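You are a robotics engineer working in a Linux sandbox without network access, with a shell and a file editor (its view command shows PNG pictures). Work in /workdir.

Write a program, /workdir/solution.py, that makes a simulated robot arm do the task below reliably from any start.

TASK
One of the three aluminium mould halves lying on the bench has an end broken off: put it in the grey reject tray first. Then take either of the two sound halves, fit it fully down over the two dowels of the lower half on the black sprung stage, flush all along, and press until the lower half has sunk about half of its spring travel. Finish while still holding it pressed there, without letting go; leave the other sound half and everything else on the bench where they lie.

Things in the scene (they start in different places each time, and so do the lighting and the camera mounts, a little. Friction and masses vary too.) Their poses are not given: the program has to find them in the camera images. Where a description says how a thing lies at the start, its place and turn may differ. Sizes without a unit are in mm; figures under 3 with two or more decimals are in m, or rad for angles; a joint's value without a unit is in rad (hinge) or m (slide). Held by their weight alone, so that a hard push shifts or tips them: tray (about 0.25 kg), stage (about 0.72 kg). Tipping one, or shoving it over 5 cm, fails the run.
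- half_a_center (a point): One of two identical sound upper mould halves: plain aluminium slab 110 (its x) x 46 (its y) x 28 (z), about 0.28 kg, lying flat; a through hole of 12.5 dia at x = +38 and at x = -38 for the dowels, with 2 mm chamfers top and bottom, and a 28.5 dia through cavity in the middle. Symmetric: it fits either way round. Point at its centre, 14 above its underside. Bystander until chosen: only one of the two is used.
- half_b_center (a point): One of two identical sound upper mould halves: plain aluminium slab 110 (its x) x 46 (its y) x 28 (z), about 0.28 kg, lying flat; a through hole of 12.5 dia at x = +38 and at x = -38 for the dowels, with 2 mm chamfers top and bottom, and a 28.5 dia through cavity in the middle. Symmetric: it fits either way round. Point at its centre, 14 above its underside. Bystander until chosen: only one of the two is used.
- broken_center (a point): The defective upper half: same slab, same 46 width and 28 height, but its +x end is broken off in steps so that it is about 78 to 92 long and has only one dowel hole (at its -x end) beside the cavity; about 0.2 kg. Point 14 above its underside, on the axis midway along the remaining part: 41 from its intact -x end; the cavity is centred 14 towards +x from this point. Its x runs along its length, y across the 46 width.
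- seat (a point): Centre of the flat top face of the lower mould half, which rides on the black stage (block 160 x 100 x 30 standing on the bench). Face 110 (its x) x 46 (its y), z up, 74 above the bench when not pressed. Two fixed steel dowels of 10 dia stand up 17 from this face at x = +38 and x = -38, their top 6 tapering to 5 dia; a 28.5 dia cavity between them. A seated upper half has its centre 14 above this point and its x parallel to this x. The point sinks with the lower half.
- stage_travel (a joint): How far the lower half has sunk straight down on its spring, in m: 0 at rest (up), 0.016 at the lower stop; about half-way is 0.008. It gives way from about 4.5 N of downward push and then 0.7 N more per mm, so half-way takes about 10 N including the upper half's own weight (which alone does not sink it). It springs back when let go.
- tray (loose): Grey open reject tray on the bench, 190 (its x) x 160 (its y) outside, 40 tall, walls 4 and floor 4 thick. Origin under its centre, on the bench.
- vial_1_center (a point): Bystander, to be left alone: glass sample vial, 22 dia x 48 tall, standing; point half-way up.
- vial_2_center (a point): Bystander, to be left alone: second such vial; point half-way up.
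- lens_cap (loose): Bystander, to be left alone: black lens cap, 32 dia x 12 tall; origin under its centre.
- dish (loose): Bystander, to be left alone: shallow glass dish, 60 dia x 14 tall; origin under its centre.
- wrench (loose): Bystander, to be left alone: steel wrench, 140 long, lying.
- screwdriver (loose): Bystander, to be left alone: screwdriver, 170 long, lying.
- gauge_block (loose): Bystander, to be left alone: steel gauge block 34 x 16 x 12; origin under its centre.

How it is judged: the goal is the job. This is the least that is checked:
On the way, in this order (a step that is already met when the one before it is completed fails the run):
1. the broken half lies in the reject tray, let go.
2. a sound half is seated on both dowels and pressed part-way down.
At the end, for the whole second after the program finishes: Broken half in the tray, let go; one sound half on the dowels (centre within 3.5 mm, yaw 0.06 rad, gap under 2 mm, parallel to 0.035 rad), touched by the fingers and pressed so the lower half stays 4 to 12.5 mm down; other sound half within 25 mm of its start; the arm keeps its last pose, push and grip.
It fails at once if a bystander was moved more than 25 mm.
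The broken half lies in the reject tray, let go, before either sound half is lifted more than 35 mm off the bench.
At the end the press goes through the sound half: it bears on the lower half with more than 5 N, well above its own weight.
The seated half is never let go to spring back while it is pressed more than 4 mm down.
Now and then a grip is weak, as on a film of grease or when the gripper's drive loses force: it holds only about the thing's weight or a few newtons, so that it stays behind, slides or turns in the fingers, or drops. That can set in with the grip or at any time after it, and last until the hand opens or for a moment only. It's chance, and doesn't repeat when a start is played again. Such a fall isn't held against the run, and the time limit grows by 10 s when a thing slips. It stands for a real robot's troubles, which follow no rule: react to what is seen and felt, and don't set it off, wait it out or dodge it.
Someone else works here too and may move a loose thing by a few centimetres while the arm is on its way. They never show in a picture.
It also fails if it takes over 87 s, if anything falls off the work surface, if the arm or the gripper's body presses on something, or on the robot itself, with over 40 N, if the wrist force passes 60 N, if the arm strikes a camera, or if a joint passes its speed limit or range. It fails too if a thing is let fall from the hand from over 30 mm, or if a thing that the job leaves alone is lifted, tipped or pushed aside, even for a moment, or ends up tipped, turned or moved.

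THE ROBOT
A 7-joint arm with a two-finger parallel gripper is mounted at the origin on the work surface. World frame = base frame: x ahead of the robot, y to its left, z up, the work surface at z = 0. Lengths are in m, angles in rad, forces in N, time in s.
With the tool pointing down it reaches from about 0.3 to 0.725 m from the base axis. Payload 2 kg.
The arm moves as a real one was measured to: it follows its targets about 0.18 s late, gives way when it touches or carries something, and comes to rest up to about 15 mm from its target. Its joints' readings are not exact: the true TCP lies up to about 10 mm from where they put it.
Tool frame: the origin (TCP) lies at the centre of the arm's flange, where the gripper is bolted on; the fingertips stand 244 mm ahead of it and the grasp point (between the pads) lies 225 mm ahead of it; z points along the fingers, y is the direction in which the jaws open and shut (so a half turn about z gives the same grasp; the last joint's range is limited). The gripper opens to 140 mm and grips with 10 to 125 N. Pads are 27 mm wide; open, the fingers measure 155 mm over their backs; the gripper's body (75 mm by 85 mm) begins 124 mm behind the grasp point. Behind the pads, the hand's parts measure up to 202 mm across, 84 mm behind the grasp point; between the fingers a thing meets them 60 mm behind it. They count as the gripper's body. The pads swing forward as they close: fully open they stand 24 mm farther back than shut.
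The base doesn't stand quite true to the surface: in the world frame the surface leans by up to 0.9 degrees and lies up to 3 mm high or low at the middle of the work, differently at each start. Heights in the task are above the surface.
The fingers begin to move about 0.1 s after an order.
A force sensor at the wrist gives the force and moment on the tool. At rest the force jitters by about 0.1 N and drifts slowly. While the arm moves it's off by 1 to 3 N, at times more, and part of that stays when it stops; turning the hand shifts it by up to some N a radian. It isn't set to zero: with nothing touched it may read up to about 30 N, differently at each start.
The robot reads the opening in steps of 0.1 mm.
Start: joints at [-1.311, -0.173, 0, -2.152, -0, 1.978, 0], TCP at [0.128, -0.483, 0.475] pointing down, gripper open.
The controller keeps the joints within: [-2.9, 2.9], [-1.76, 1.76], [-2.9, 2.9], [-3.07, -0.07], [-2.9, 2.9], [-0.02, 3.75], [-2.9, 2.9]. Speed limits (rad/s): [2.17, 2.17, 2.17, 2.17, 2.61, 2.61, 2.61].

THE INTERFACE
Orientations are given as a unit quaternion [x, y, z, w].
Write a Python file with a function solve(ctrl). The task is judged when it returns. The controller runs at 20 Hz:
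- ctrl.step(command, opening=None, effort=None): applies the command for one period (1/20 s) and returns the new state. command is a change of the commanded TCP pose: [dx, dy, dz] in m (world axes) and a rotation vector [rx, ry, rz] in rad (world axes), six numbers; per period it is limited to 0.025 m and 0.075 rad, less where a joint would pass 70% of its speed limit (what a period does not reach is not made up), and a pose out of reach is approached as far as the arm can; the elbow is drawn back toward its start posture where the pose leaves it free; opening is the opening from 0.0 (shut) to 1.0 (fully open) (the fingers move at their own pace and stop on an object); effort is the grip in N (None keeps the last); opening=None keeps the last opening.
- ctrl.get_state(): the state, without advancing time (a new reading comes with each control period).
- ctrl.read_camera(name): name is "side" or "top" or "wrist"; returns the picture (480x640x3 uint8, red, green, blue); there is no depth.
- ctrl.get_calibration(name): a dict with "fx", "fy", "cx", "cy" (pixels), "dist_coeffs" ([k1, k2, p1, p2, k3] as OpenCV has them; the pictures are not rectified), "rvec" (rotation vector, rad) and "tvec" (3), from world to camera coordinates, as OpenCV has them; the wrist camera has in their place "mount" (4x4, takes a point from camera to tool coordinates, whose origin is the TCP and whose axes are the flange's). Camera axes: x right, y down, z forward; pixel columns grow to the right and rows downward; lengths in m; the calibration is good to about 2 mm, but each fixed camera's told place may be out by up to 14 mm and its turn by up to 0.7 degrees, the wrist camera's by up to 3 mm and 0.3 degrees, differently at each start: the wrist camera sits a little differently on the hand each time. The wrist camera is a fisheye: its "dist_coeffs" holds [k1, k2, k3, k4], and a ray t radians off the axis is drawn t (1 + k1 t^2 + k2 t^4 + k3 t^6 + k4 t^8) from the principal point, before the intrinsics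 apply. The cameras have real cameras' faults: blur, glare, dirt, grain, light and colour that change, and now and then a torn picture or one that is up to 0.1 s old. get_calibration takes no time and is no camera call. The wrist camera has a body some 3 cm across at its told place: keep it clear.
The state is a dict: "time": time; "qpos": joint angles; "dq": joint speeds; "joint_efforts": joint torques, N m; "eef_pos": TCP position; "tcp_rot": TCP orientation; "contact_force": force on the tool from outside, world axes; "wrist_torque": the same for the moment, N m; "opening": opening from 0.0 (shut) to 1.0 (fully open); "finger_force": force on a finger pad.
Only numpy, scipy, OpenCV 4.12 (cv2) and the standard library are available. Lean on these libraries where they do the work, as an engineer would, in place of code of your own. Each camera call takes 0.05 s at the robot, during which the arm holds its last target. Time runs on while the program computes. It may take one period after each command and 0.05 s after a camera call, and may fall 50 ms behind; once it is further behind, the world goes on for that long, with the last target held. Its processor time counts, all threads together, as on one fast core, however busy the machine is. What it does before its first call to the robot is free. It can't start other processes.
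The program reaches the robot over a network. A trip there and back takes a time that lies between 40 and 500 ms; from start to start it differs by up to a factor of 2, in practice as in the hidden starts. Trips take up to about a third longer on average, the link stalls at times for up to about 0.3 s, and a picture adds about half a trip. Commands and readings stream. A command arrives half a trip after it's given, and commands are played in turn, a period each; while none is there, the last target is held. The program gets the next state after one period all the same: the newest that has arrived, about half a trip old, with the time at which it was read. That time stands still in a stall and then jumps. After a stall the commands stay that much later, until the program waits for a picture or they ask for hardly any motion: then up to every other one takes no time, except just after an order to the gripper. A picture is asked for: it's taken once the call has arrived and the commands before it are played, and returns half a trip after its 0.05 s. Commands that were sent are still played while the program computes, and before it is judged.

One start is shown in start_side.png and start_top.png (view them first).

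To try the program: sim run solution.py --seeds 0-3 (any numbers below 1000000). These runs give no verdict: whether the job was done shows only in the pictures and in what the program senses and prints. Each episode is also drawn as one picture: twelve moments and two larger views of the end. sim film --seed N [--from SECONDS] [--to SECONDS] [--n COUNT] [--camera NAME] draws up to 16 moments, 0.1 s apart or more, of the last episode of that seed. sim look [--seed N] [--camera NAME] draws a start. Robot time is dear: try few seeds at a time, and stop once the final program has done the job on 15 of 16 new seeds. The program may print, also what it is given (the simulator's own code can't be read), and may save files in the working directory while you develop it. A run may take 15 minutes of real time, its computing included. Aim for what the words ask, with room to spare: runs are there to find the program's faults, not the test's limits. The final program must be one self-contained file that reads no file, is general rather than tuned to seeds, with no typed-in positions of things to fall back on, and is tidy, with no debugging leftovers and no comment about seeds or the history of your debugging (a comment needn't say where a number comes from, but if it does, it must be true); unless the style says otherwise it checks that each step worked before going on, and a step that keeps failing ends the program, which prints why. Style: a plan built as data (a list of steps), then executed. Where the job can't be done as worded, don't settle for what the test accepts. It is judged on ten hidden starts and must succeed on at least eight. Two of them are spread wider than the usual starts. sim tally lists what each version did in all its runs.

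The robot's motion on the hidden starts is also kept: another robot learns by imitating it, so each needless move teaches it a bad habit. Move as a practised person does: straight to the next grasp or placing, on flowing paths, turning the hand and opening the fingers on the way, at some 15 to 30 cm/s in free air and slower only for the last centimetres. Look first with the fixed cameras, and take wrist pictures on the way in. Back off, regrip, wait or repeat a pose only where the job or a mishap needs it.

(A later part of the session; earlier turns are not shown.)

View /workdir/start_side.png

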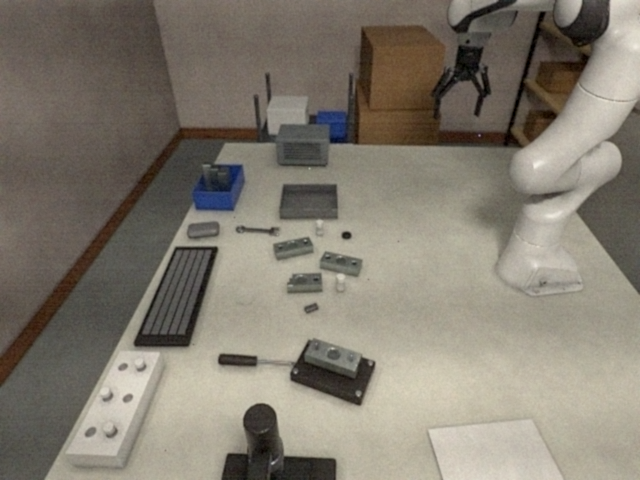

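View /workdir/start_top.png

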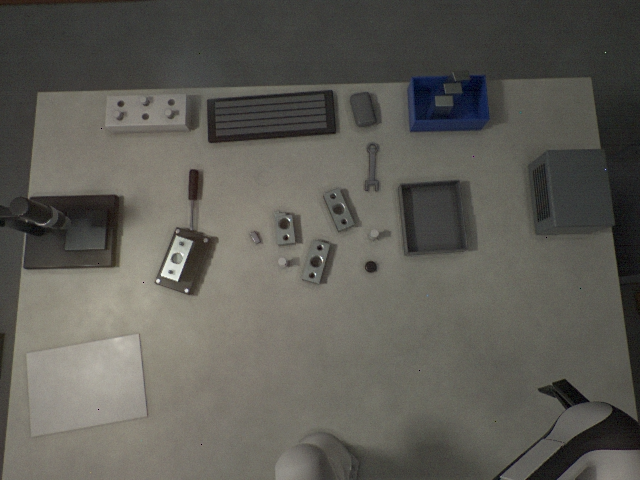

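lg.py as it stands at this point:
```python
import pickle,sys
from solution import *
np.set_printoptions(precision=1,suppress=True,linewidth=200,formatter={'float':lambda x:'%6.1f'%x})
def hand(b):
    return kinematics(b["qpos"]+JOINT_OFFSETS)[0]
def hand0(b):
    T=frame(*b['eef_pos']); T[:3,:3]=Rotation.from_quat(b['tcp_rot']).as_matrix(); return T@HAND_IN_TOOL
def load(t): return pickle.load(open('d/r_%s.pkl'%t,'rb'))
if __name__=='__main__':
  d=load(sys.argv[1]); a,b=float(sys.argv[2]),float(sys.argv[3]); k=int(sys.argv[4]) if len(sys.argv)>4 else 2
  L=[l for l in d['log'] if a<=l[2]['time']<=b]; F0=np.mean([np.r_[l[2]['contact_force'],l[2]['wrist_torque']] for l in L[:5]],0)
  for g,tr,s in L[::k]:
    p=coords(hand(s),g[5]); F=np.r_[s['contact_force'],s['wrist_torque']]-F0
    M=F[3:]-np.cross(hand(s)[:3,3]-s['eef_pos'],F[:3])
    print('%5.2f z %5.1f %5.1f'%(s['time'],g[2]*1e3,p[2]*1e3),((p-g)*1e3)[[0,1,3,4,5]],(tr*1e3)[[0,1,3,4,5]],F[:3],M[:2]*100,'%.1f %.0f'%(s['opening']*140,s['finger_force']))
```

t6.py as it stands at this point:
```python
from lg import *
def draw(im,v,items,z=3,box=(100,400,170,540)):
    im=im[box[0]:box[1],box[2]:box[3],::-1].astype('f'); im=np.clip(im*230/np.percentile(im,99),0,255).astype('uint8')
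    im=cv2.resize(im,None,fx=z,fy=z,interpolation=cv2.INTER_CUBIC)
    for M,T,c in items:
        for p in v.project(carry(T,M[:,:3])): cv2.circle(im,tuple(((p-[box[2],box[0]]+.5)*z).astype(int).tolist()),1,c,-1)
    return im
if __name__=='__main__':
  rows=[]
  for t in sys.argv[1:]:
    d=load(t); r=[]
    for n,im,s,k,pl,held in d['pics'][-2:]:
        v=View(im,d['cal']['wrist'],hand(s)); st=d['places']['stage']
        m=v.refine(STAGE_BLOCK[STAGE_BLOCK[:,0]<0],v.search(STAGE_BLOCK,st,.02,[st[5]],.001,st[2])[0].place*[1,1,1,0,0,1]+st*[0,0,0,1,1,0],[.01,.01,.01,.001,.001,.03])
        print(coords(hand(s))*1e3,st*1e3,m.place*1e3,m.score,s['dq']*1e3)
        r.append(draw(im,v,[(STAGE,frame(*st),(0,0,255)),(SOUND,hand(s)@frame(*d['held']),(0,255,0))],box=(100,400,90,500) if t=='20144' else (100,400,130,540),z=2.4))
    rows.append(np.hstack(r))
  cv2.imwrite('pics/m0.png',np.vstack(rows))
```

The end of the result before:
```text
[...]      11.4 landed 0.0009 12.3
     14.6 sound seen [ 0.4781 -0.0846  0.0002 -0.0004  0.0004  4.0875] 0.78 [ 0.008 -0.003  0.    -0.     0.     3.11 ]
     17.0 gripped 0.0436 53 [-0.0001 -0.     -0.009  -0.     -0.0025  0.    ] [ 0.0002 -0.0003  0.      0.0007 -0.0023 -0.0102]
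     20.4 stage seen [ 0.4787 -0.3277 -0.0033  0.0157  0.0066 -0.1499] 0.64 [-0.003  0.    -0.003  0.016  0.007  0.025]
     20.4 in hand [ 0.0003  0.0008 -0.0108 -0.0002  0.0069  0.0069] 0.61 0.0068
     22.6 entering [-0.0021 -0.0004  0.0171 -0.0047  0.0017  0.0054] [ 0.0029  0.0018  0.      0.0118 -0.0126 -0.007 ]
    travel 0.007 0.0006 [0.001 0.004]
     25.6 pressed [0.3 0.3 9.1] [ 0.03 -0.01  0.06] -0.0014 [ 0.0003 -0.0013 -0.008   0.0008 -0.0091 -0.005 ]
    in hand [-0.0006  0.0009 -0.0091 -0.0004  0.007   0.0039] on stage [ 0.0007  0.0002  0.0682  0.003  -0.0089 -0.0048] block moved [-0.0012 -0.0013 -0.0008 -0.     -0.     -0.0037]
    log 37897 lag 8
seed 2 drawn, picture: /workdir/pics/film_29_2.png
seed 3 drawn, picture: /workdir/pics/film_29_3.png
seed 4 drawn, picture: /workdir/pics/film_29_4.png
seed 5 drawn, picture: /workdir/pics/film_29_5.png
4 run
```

```bash
cd /workdir; python3 lg.py 36148 20 40 2; python3 lg.py 37897 9.7 12.6 2; python3 t6.py 53367 37897 >/dev/null
```

View /workdir/pics/film_29_5.png

```text
20.27 z 143.0 136.9 [  -1.1   -1.3    2.6    8.8    3.4] [  -0.0    0.0   -0.0    0.0    0.0] [  -0.0    0.2   -0.1] [  -4.1   -1.3] 43.6 54
20.32 z 142.6 136.9 [   0.2   -1.4    1.9    8.3    4.0] [   0.5    0.6   -1.1   -3.8   -1.5] [   0.1   -0.0    0.2] [   0.2    1.9] 43.6 54
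20.45 z 140.7 136.9 [   6.0   -2.2   -1.3    6.5    6.4] [   0.8    0.8   -1.7   -6.0   -2.3] [  -0.0    0.0    0.0] [  -0.3   -1.2] 43.6 54
20.55 z 137.2 136.9 [  17.3   -3.9   -7.1    2.9   10.8] [   1.0    1.0   -2.0   -7.2   -2.8] [  -0.0   -0.1   -0.1] [   2.9   -0.3] 43.6 54
20.66 z 133.1 136.8 [  30.2   -6.0  -14.3   -1.3   15.2] [   1.1    1.1   -2.2   -7.8   -3.0] [   0.3   -0.1    0.1] [  -0.4    5.4] 43.6 54
20.74 z 129.5 136.7 [  38.0   -6.9  -19.2   -4.3   16.9] [   1.1    1.1   -1.9   -8.0   -2.6] [   0.2   -0.2    0.2] [   1.3    2.2] 43.6 54
20.85 z 127.3 135.8 [  39.5   -5.6  -21.0   -6.4   15.5] [   1.1    1.1   -1.9   -8.0   -2.6] [   1.0   -0.3    0.8] [   4.6   12.0] 43.6 54
20.94 z 125.9 132.9 [  36.6   -3.5  -20.6   -9.2   14.2] [   1.1    1.1   -1.9   -8.0   -2.6] [   1.0   -0.6    0.6] [  11.8    8.5] 43.6 54
21.06 z 124.2 128.3 [  27.8   -0.8  -18.4   -8.5   12.0] [   0.8    0.8   -1.4   -5.8   -1.9] [   0.6    0.7    0.6] [ -17.9   10.3] 43.6 54
21.15 z 122.2 125.1 [  19.0    1.4  -13.7   -5.5    9.1] [   0.6    0.6   -1.0   -4.2   -1.4] [  -0.7   -0.2    0.1] [   6.5  -11.6] 43.6 54
21.23 z 120.2 122.6 [  11.8    2.4  -10.9   -3.8    7.3] [   0.6    0.6   -1.0   -4.2   -1.4] [  -1.1    1.3   -0.2] [ -29.6  -15.2] 43.6 54
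21.34 z 118.2 120.4 [   6.6    1.5  -11.7   -5.5    6.2] [   0.6    0.6   -1.0   -4.2   -1.4] [  -0.3    0.2    0.3] [  -7.4    1.1] 43.6 54
21.45 z 117.0 118.9 [   4.6   -0.2  -13.0   -7.3    5.3] [  -0.3    0.5    1.7   -3.6   -3.0] [  -0.4   -0.2    0.4] [   0.2   -5.8] 43.6 54
21.57 z 116.2 117.1 [   4.4   -1.9  -14.1   -8.3    3.8] [  -1.6    1.0    6.1   -1.5   -4.6] [   0.1   -0.2    0.1] [   1.8    3.4] 43.6 54
21.62 z 115.0 116.1 [   4.4   -2.6  -14.5   -8.6    2.9] [  -2.5    1.7    9.1    0.8   -4.9] [  -0.0    0.1    0.2] [  -8.5    0.3] 43.6 54
21.73 z 113.8 114.5 [   4.6   -3.7  -15.0   -9.5    1.6] [  -3.1    2.5   11.1    2.5   -4.4] [   0.1    0.0    0.6] [  -5.0    4.5] 43.6 54
21.82 z 112.6 113.4 [   4.6   -4.1  -15.2  -10.4    1.4] [  -3.5    3.3   12.4    3.8   -3.8] [   0.6   -0.2    0.3] [   0.9   14.5] 43.6 54
21.93 z 111.4 111.9 [   4.4   -4.4  -14.9  -11.9    1.4] [  -3.9    4.0   13.8    5.3   -3.7] [   0.4   -0.4    0.4] [   7.3   10.5] 43.6 54
22.05 z 110.7 110.4 [   3.9   -4.5  -13.8  -12.1    0.4] [  -4.7    4.5   16.5    7.4   -4.6] [   0.6   -0.4    0.3] [   7.4   15.3] 43.6 54
22.17 z 110.5 109.1 [   2.9   -4.0  -11.7  -10.8   -1.6] [  -5.2    5.1   18.8    9.4   -4.6] [   0.0   -0.1    0.5] [  -1.7    2.2] 43.6 54
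22.25 z 110.3 108.4 [   2.2   -3.6  -10.4  -10.1   -2.7] [  -5.4    5.6   20.2   10.9   -3.7] [   0.1   -0.3    0.4] [   2.0    5.1] 43.6 54
22.35 z 110.1 107.8 [   1.4   -3.0   -9.0   -9.3   -3.5] [  -5.4    6.0   21.1   12.0   -2.5] [   0.3    0.0    0.3] [  -5.2    7.7] 43.6 54
22.45 z 109.9 107.1 [   0.6   -2.3   -7.0   -8.1   -5.3] [  -5.2    6.3   21.3   12.8   -1.2] [  -0.0   -0.2    0.3] [  -1.2    0.9] 43.6 54
22.53 z 107.9 106.6 [  -0.0   -1.8   -5.2   -6.6   -7.3] [  -5.1    6.4   21.7   13.5    0.0] [   0.2   -0.3    0.0] [   2.9    6.6] 43.6 54
22.65 z 105.9 106.2 [  -0.7   -1.3   -3.2   -4.7  -10.0] [  -5.0    6.5   22.3   14.2    1.5] [   0.0   -0.2    0.3] [  -0.4    0.3] 43.6 54
22.77 z 103.9 105.9 [  -1.1   -0.8   -1.8   -3.4  -11.9] [  -4.8    6.6   22.4   14.5    3.8] [   0.0   -0.3    0.5] [   1.1    0.5] 43.6 54
22.82 z 101.9 105.8 [  -1.2   -0.7   -1.5   -3.0  -12.6] [  -4.6    6.7   22.6   14.8    6.2] [   0.5    0.0    0.3] [  -6.6   10.5] 43.6 54
22.95 z  99.9 105.3 [  -1.2   -0.5   -1.0   -2.4  -13.7] [  -4.3    6.7   22.6   15.1    8.5] [   0.3    0.1    0.4] [ -10.1    6.7] 43.6 54
23.04 z  97.9 104.2 [  -1.1   -0.2   -0.6   -2.1  -14.5] [  -4.3    6.7   22.6   15.1    8.5] [  -0.1    0.2    0.5] [  -6.1   -0.2] 43.6 54
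23.12 z  95.9 103.0 [  -1.1    0.3    0.2   -1.7  -15.0] [  -4.3    6.7   22.6   15.1    8.5] [  -0.3    0.0    0.9] [   6.1   -1.0] 43.6 55
23.24 z  93.9 100.7 [  -1.2    1.3    1.1   -0.9  -15.1] [  -4.3    6.7   22.6   15.1    8.5] [  -0.4    0.4    0.8] [   1.1    5.7] 43.6 55
23.35 z  91.9  98.4 [  -1.9    1.7    0.4    0.7  -14.7] [  -4.3    6.7   22.6   15.1    8.5] [  -0.3    0.3    0.8] [  -9.3   10.9] 43.6 54
23.46 z  89.9  96.0 [  -2.0    1.7   -0.1    1.2  -14.7] [  -4.3    6.7   22.6   15.1    8.5] [  -0.5    0.3    0.9] [   0.1    8.1] 43.6 55
23.57 z  87.9  93.5 [  -2.0    1.8   -0.3    1.6  -15.0] [  -4.3    6.7   22.6   15.1    8.5] [  -0.2    0.2    0.9] [   2.6   15.7] 43.6 55
23.65 z  85.9  91.8 [  -2.0    1.8   -0.3    1.7  -15.2] [  -4.3    6.7   22.6   15.1    8.5] [  -0.1    0.6    0.7] [  -7.4   17.4] 43.6 55
23.74 z  83.9  89.9 [  -2.0    1.9   -0.3    1.8  -15.5] [  -4.3    6.7   22.6   15.1    8.5] [  -0.3    0.6    0.9] [  -7.1   12.8] 43.6 55
23.83 z  81.9  88.9 [  -2.1    2.0   -0.5    1.7  -15.4] [  -4.3    6.7   22.6   15.1    8.5] [  -1.9   -0.9    5.2] [ -23.2    3.4] 43.6 55
23.94 z  80.5  88.9 [  -2.0    2.0   -0.3    1.1  -15.2] [  -4.3    6.7   22.6   15.1    8.5] [  -1.9   -0.9    5.2] [ -14.1    2.9] 43.6 55
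24.05 z  79.4  88.8 [  -1.8    2.1   -0.1    0.4  -15.1] [  -4.3    6.7   22.6   15.1    8.5] [  -1.8   -0.7    5.5] [ -24.1    7.6] 43.6 55
24.17 z  78.2  88.2 [  -1.7    2.2    1.0   -1.0  -15.1] [  -4.3    6.7   22.6   15.1    8.5] [  -1.6   -0.3    5.7] [ -30.7   11.3] 43.6 55
24.23 z  77.1  87.7 [  -1.6    2.3    2.2   -2.2  -15.2] [  -4.3    6.7   22.6   15.1    8.5] [  -1.5   -0.5    6.3] [ -25.7   11.6] 43.6 55
24.33 z  76.0  87.0 [  -1.5    2.4    3.7   -3.9  -15.2] [  -4.3    6.7   22.6   15.1    8.5] [  -1.8   -0.4    6.5] [ -24.3    0.5] 43.6 55
24.45 z  74.9  86.4 [  -1.4    2.5    4.3   -4.6  -15.2] [  -4.3    6.7   22.6   15.1    8.5] [  -1.5   -0.4    6.8] [ -21.4    0.8] 43.6 55
24.55 z  73.8  86.1 [  -1.2    2.5    4.7   -4.7  -15.2] [  -4.3    6.7   22.6   15.1    8.5] [  -1.2   -0.1    7.0] [ -23.3    2.2] 43.6 55
24.66 z  72.9  85.6 [  -1.2    2.6    4.8   -4.8  -15.0] [  -4.3    6.7   22.6   15.1    8.5] [  -1.2   -0.2    7.4] [ -20.6   -2.7] 43.6 55
24.76 z  72.2  85.1 [  -1.1    2.7    5.0   -4.7  -15.0] [  -4.3    6.7   22.6   15.1    8.5] [  -1.4    0.1    7.5] [ -24.7   -9.6] 43.6 55
24.86 z  71.6  84.6 [  -1.0    2.7    5.2   -4.4  -14.8] [  -4.3    6.7   22.6   15.1    8.5] [  -1.3   -0.1    8.0] [ -21.8  -10.6] 43.6 55
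24.93 z  71.1  84.3 [  -0.9    2.7    5.7   -4.0  -14.7] [  -4.3    6.7   22.6   15.1    8.5] [  -1.3    0.1    8.0] [ -27.3  -10.3] 43.6 55
25.06 z  70.7  83.7 [  -0.8    2.8    6.1   -3.6  -14.6] [  -4.3    6.7   22.6   15.1    8.5] [  -1.3   -0.0    8.3] [ -25.9  -11.7] 43.6 55
25.06 z  70.3  83.7 [  -0.7    2.8    6.9   -3.2  -14.6] [  -4.3    6.7   22.6   15.1    8.5] [  -1.3   -0.0    8.3] [ -25.9  -11.7] 43.6 55
25.26 z  69.7  83.1 [  -0.6    2.8    7.1   -2.8  -14.3] [  -4.3    6.7   22.6   15.1    8.5] [  -1.0    0.1    8.6] [ -28.9   -7.0] 43.6 55
25.34 z  69.3  82.9 [  -0.6    2.9    7.9   -2.6  -14.2] [  -4.3    6.7   22.6   15.1    8.5] [  -1.1   -0.2    8.5] [ -23.1  -12.0] 43.6 55
25.47 z  68.8  82.8 [  -0.5    2.9    8.5   -2.2  -14.1] [  -4.3    6.7   22.6   15.1    8.5] [  -1.4    0.1    8.9] [ -32.9  -21.0] 43.6 55
25.56 z  68.5  82.7 [  -0.4    2.9    9.3   -1.5  -14.0] [  -4.3    6.7   22.6   15.1    8.5] [  -1.1   -0.3    9.1] [ -23.8  -15.6] 43.6 55
25.62 z  68.2  82.6 [  -0.3    3.0   10.1   -0.9  -13.9] [  -4.3    6.7   22.6   15.1    8.5] [  -1.1   -0.2    8.9] [ -27.0  -18.0] 43.6 55
25.74 z  68.0  82.3 [  -0.2    3.0   10.7   -0.3  -13.8] [  -4.3    6.7   22.6   15.1    8.5] [  -1.0   -0.1    9.5] [ -32.1  -17.5] 43.6 55
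25.86 z  67.9  82.0 [  -0.2    3.1   11.4    0.3  -13.6] [  -4.3    6.7   22.6   15.1    8.5] [  -0.7   -0.3    9.2] [ -29.1  -13.0] 43.6 55
25.96 z  67.7  81.8 [  -0.1    3.2   12.2    0.9  -13.5] [  -4.3    6.7   22.6   15.1    8.5] [  -0.7   -0.3    9.6] [ -32.5  -13.3] 43.6 55
26.03 z  67.6  81.7 [  -0.1    3.2   13.1    1.3  -13.4] [  -4.3    6.7   22.6   15.1    8.5] [  -0.5   -0.3    9.7] [ -34.4  -11.3] 43.6 55
26.10 z  67.4  81.6 [  -0.1    3.3   14.2    1.7  -13.3] [  -4.3    6.7   22.6   15.1    8.5] [  -0.6   -0.5    9.8] [ -30.5  -14.2] 43.6 55
26.23 z  67.3  81.5 [  -0.1    3.4   15.1    2.0  -13.1] [  -4.3    6.7   22.6   15.1    8.5] [  -0.5   -0.5    9.9] [ -33.6  -17.1] 43.6 55
26.33 z  67.2  81.5 [  -0.1    3.5   15.9    2.5  -13.0] [  -4.3    6.7   22.6   15.1    8.5] [  -0.5   -0.4    9.9] [ -35.2  -21.0] 43.6 55
26.37 z  67.1  81.5 [  -0.0    3.6   17.0    3.3  -12.9] [  -4.3    6.7   22.6   15.1    8.5] [  -0.4   -0.7    9.5] [ -30.6  -18.3] 43.6 55
26.56 z  66.9  81.4 [  -0.0    3.6   17.7    3.8  -12.6] [  -4.3    6.7   22.6   15.1    8.5] [  -0.2   -0.7    9.8] [ -28.8  -19.5] 43.6 55
26.67 z  66.7  81.3 [  -0.1    3.7   18.4    4.4  -12.5] [  -4.3    6.7   22.6   15.1    8.5] [   0.1   -0.9    9.8] [ -21.7  -19.4] 43.6 55
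 9.93 z 124.7 119.7 [   2.8   -5.0  -18.6   -3.0    8.1] [  -0.6    1.1    4.9    0.6   -1.9] [  -0.0   -0.0   -0.0] [   0.4   -0.9] 43.9 53
10.00 z 121.7 119.6 [   3.2   -7.3  -18.6   -3.1    7.8] [  -1.6    2.7   10.9    1.7   -4.4] [  -0.1   -0.0    0.1] [   0.2   -2.7] 43.9 53
10.14 z 113.8 119.6 [   4.2  -12.7  -18.4   -3.4    7.7] [  -2.2    3.7   14.3    2.3   -5.7] [   0.1   -0.0   -0.1] [  -0.8    4.2] 43.9 53
10.23 z  99.6 119.5 [   5.4  -17.4  -17.3   -5.2    7.7] [  -2.6    4.2   16.1    3.0   -6.4] [   0.3   -0.2    0.0] [   3.1    7.2] 43.9 53
10.33 z  81.8 118.8 [   5.5  -17.4  -14.3   -6.9    6.9] [  -3.0    4.3   16.3    4.2   -6.7] [   0.1   -0.3    0.6] [   2.4   -0.1] 43.9 53
10.44 z  63.8 116.0 [   4.2  -13.9   -9.9   -9.2    5.5] [  -3.3    4.4   17.0    5.0   -7.2] [  -0.4    0.0    1.4] [  -9.6  -10.2] 43.9 53
10.54 z  47.2 108.4 [   2.3   -8.5   -6.0  -11.0    4.8] [  -3.3    4.4   17.0    5.0   -7.2] [  -0.0   -0.2    1.7] [  -0.6    2.9] 43.9 53
10.64 z  35.4  94.5 [   0.0   -3.4   -1.8   -9.5    4.0] [  -3.3    4.4   17.0    5.0   -7.2] [  -0.0    1.4    0.8] [ -30.5    3.9] 43.9 53
10.74 z  28.7  76.0 [  -1.8   -0.7    1.9   -5.1    1.8] [  -3.3    4.4   17.0    5.0   -7.2] [  -0.0    1.4    0.2] [ -33.0    4.4] 43.9 53
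10.82 z  23.7  59.5 [  -2.6   -0.2    4.6   -0.8   -0.9] [  -2.3    4.6   15.7    6.4   -7.5] [   0.2    0.7   -0.3] [ -19.0    6.4] 43.9 53
10.93 z  18.7  41.4 [  -3.1   -0.3    7.1    4.0   -3.7] [  -1.5    4.6   13.8    5.4   -6.5] [  -0.8    0.2   -0.7] [ -10.1  -19.0] 43.9 53
11.04 z  13.8  26.5 [  -3.2   -0.5    8.7    7.8   -6.1] [  -0.9    4.6   11.9    3.1   -5.0] [  -0.1    0.0   -0.0] [  -9.7   -6.0] 43.9 53
11.14 z  10.9  19.4 [  -2.9   -0.3    9.2    9.1   -6.7] [  -0.6    4.7   10.3    0.3   -3.2] [   0.5    0.4   -0.5] [ -17.6    8.3] 43.9 53
11.22 z  10.6  16.0 [  -2.6    0.1    9.6    8.7   -6.6] [  -0.5    4.7    9.6   -0.8   -2.5] [   0.3   -0.6   -0.4] [   5.3    2.8] 43.9 53
11.34 z  10.6  13.7 [  -1.8    1.0   10.4    6.0   -5.7] [  -0.5    4.7    9.6   -0.8   -2.5] [   0.6   -0.1    1.6] [  -8.4    3.0] 43.9 53
11.44 z  10.6  13.5 [  -1.0    1.7   11.1    2.7   -4.7] [  -0.5    4.7    9.6   -0.8   -2.5] [  -0.1   -0.2    3.0] [ -19.7    1.4] 43.9 53
11.54 z  10.6  13.5 [  -0.7    2.0   10.7    1.1   -3.9] [  -0.5    4.7    9.6   -0.8   -2.5] [  -0.9   -1.0    5.5] [ -18.4    8.9] 43.9 53
11.64 z  10.6  13.4 [  -0.7    2.0    9.9    0.6   -3.3] [  -0.5    4.7    9.6   -0.8   -2.5] [  -1.5   -1.0    7.6] [ -14.8   20.4] 43.9 54
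11.73 z  10.6  13.0 [  -0.7    2.1    9.4    0.2   -2.8] [  -0.5    4.7    9.6   -0.8   -2.5] [  -0.1   -0.1    2.4] [  -4.4   -2.9] 53.9 0
11.82 z  11.1  12.0 [  -0.6    2.3    9.1   -0.3   -2.3] [  -0.5    4.7    9.6   -0.8   -2.5] [  -0.5   -0.2    2.3] [  -1.7  -10.0] 71.6 0
11.94 z  15.3  11.2 [  -0.8    2.2    8.0   -0.2   -1.8] [  -0.5    4.7    9.6   -0.8   -2.5] [  -0.1   -0.0    2.0] [  -6.7   -3.0] 72.0 0
12.04 z  25.5  11.1 [  -0.7    2.0    7.2   -0.4   -1.7] [  -0.5    4.7    9.6   -0.8   -2.5] [  -0.2    0.1    2.1] [  -8.5   -4.6] 72.0 0
12.13 z  41.6  11.0 [  -0.7    1.8    6.5   -0.7   -1.6] [  -0.5    4.7    9.6   -0.8   -2.5] [   0.1   -0.2    2.2] [  -1.7    2.9] 72.0 0
12.24 z  63.7  11.2 [  -0.5    1.7    6.0   -1.3   -1.4] [  -0.5    4.7    9.6   -0.8   -2.5] [  -0.1   -0.2    1.9] [  -3.0   -1.6] 72.0 0
12.31 z  89.7  12.5 [  -0.1    4.7    6.2   -2.9    1.8] [  -0.5    4.7    9.6   -0.8   -2.5] [  -0.1    0.4    1.1] [ -13.2   -3.1] 72.0 0
12.42 z 112.3  20.2 [   0.0   17.9    3.7   -3.1   16.7] [  -0.5    4.7    9.6   -0.8   -2.5] [   0.1   -0.3    1.2] [   0.6    6.8] 72.0 0
12.54 z 123.3  40.6 [   1.6   41.7   -0.4   -2.8   41.2] [  -0.5    4.7    9.6   -0.8   -2.5] [   0.3   -0.6    0.1] [  10.2    7.7] 72.0 0
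```

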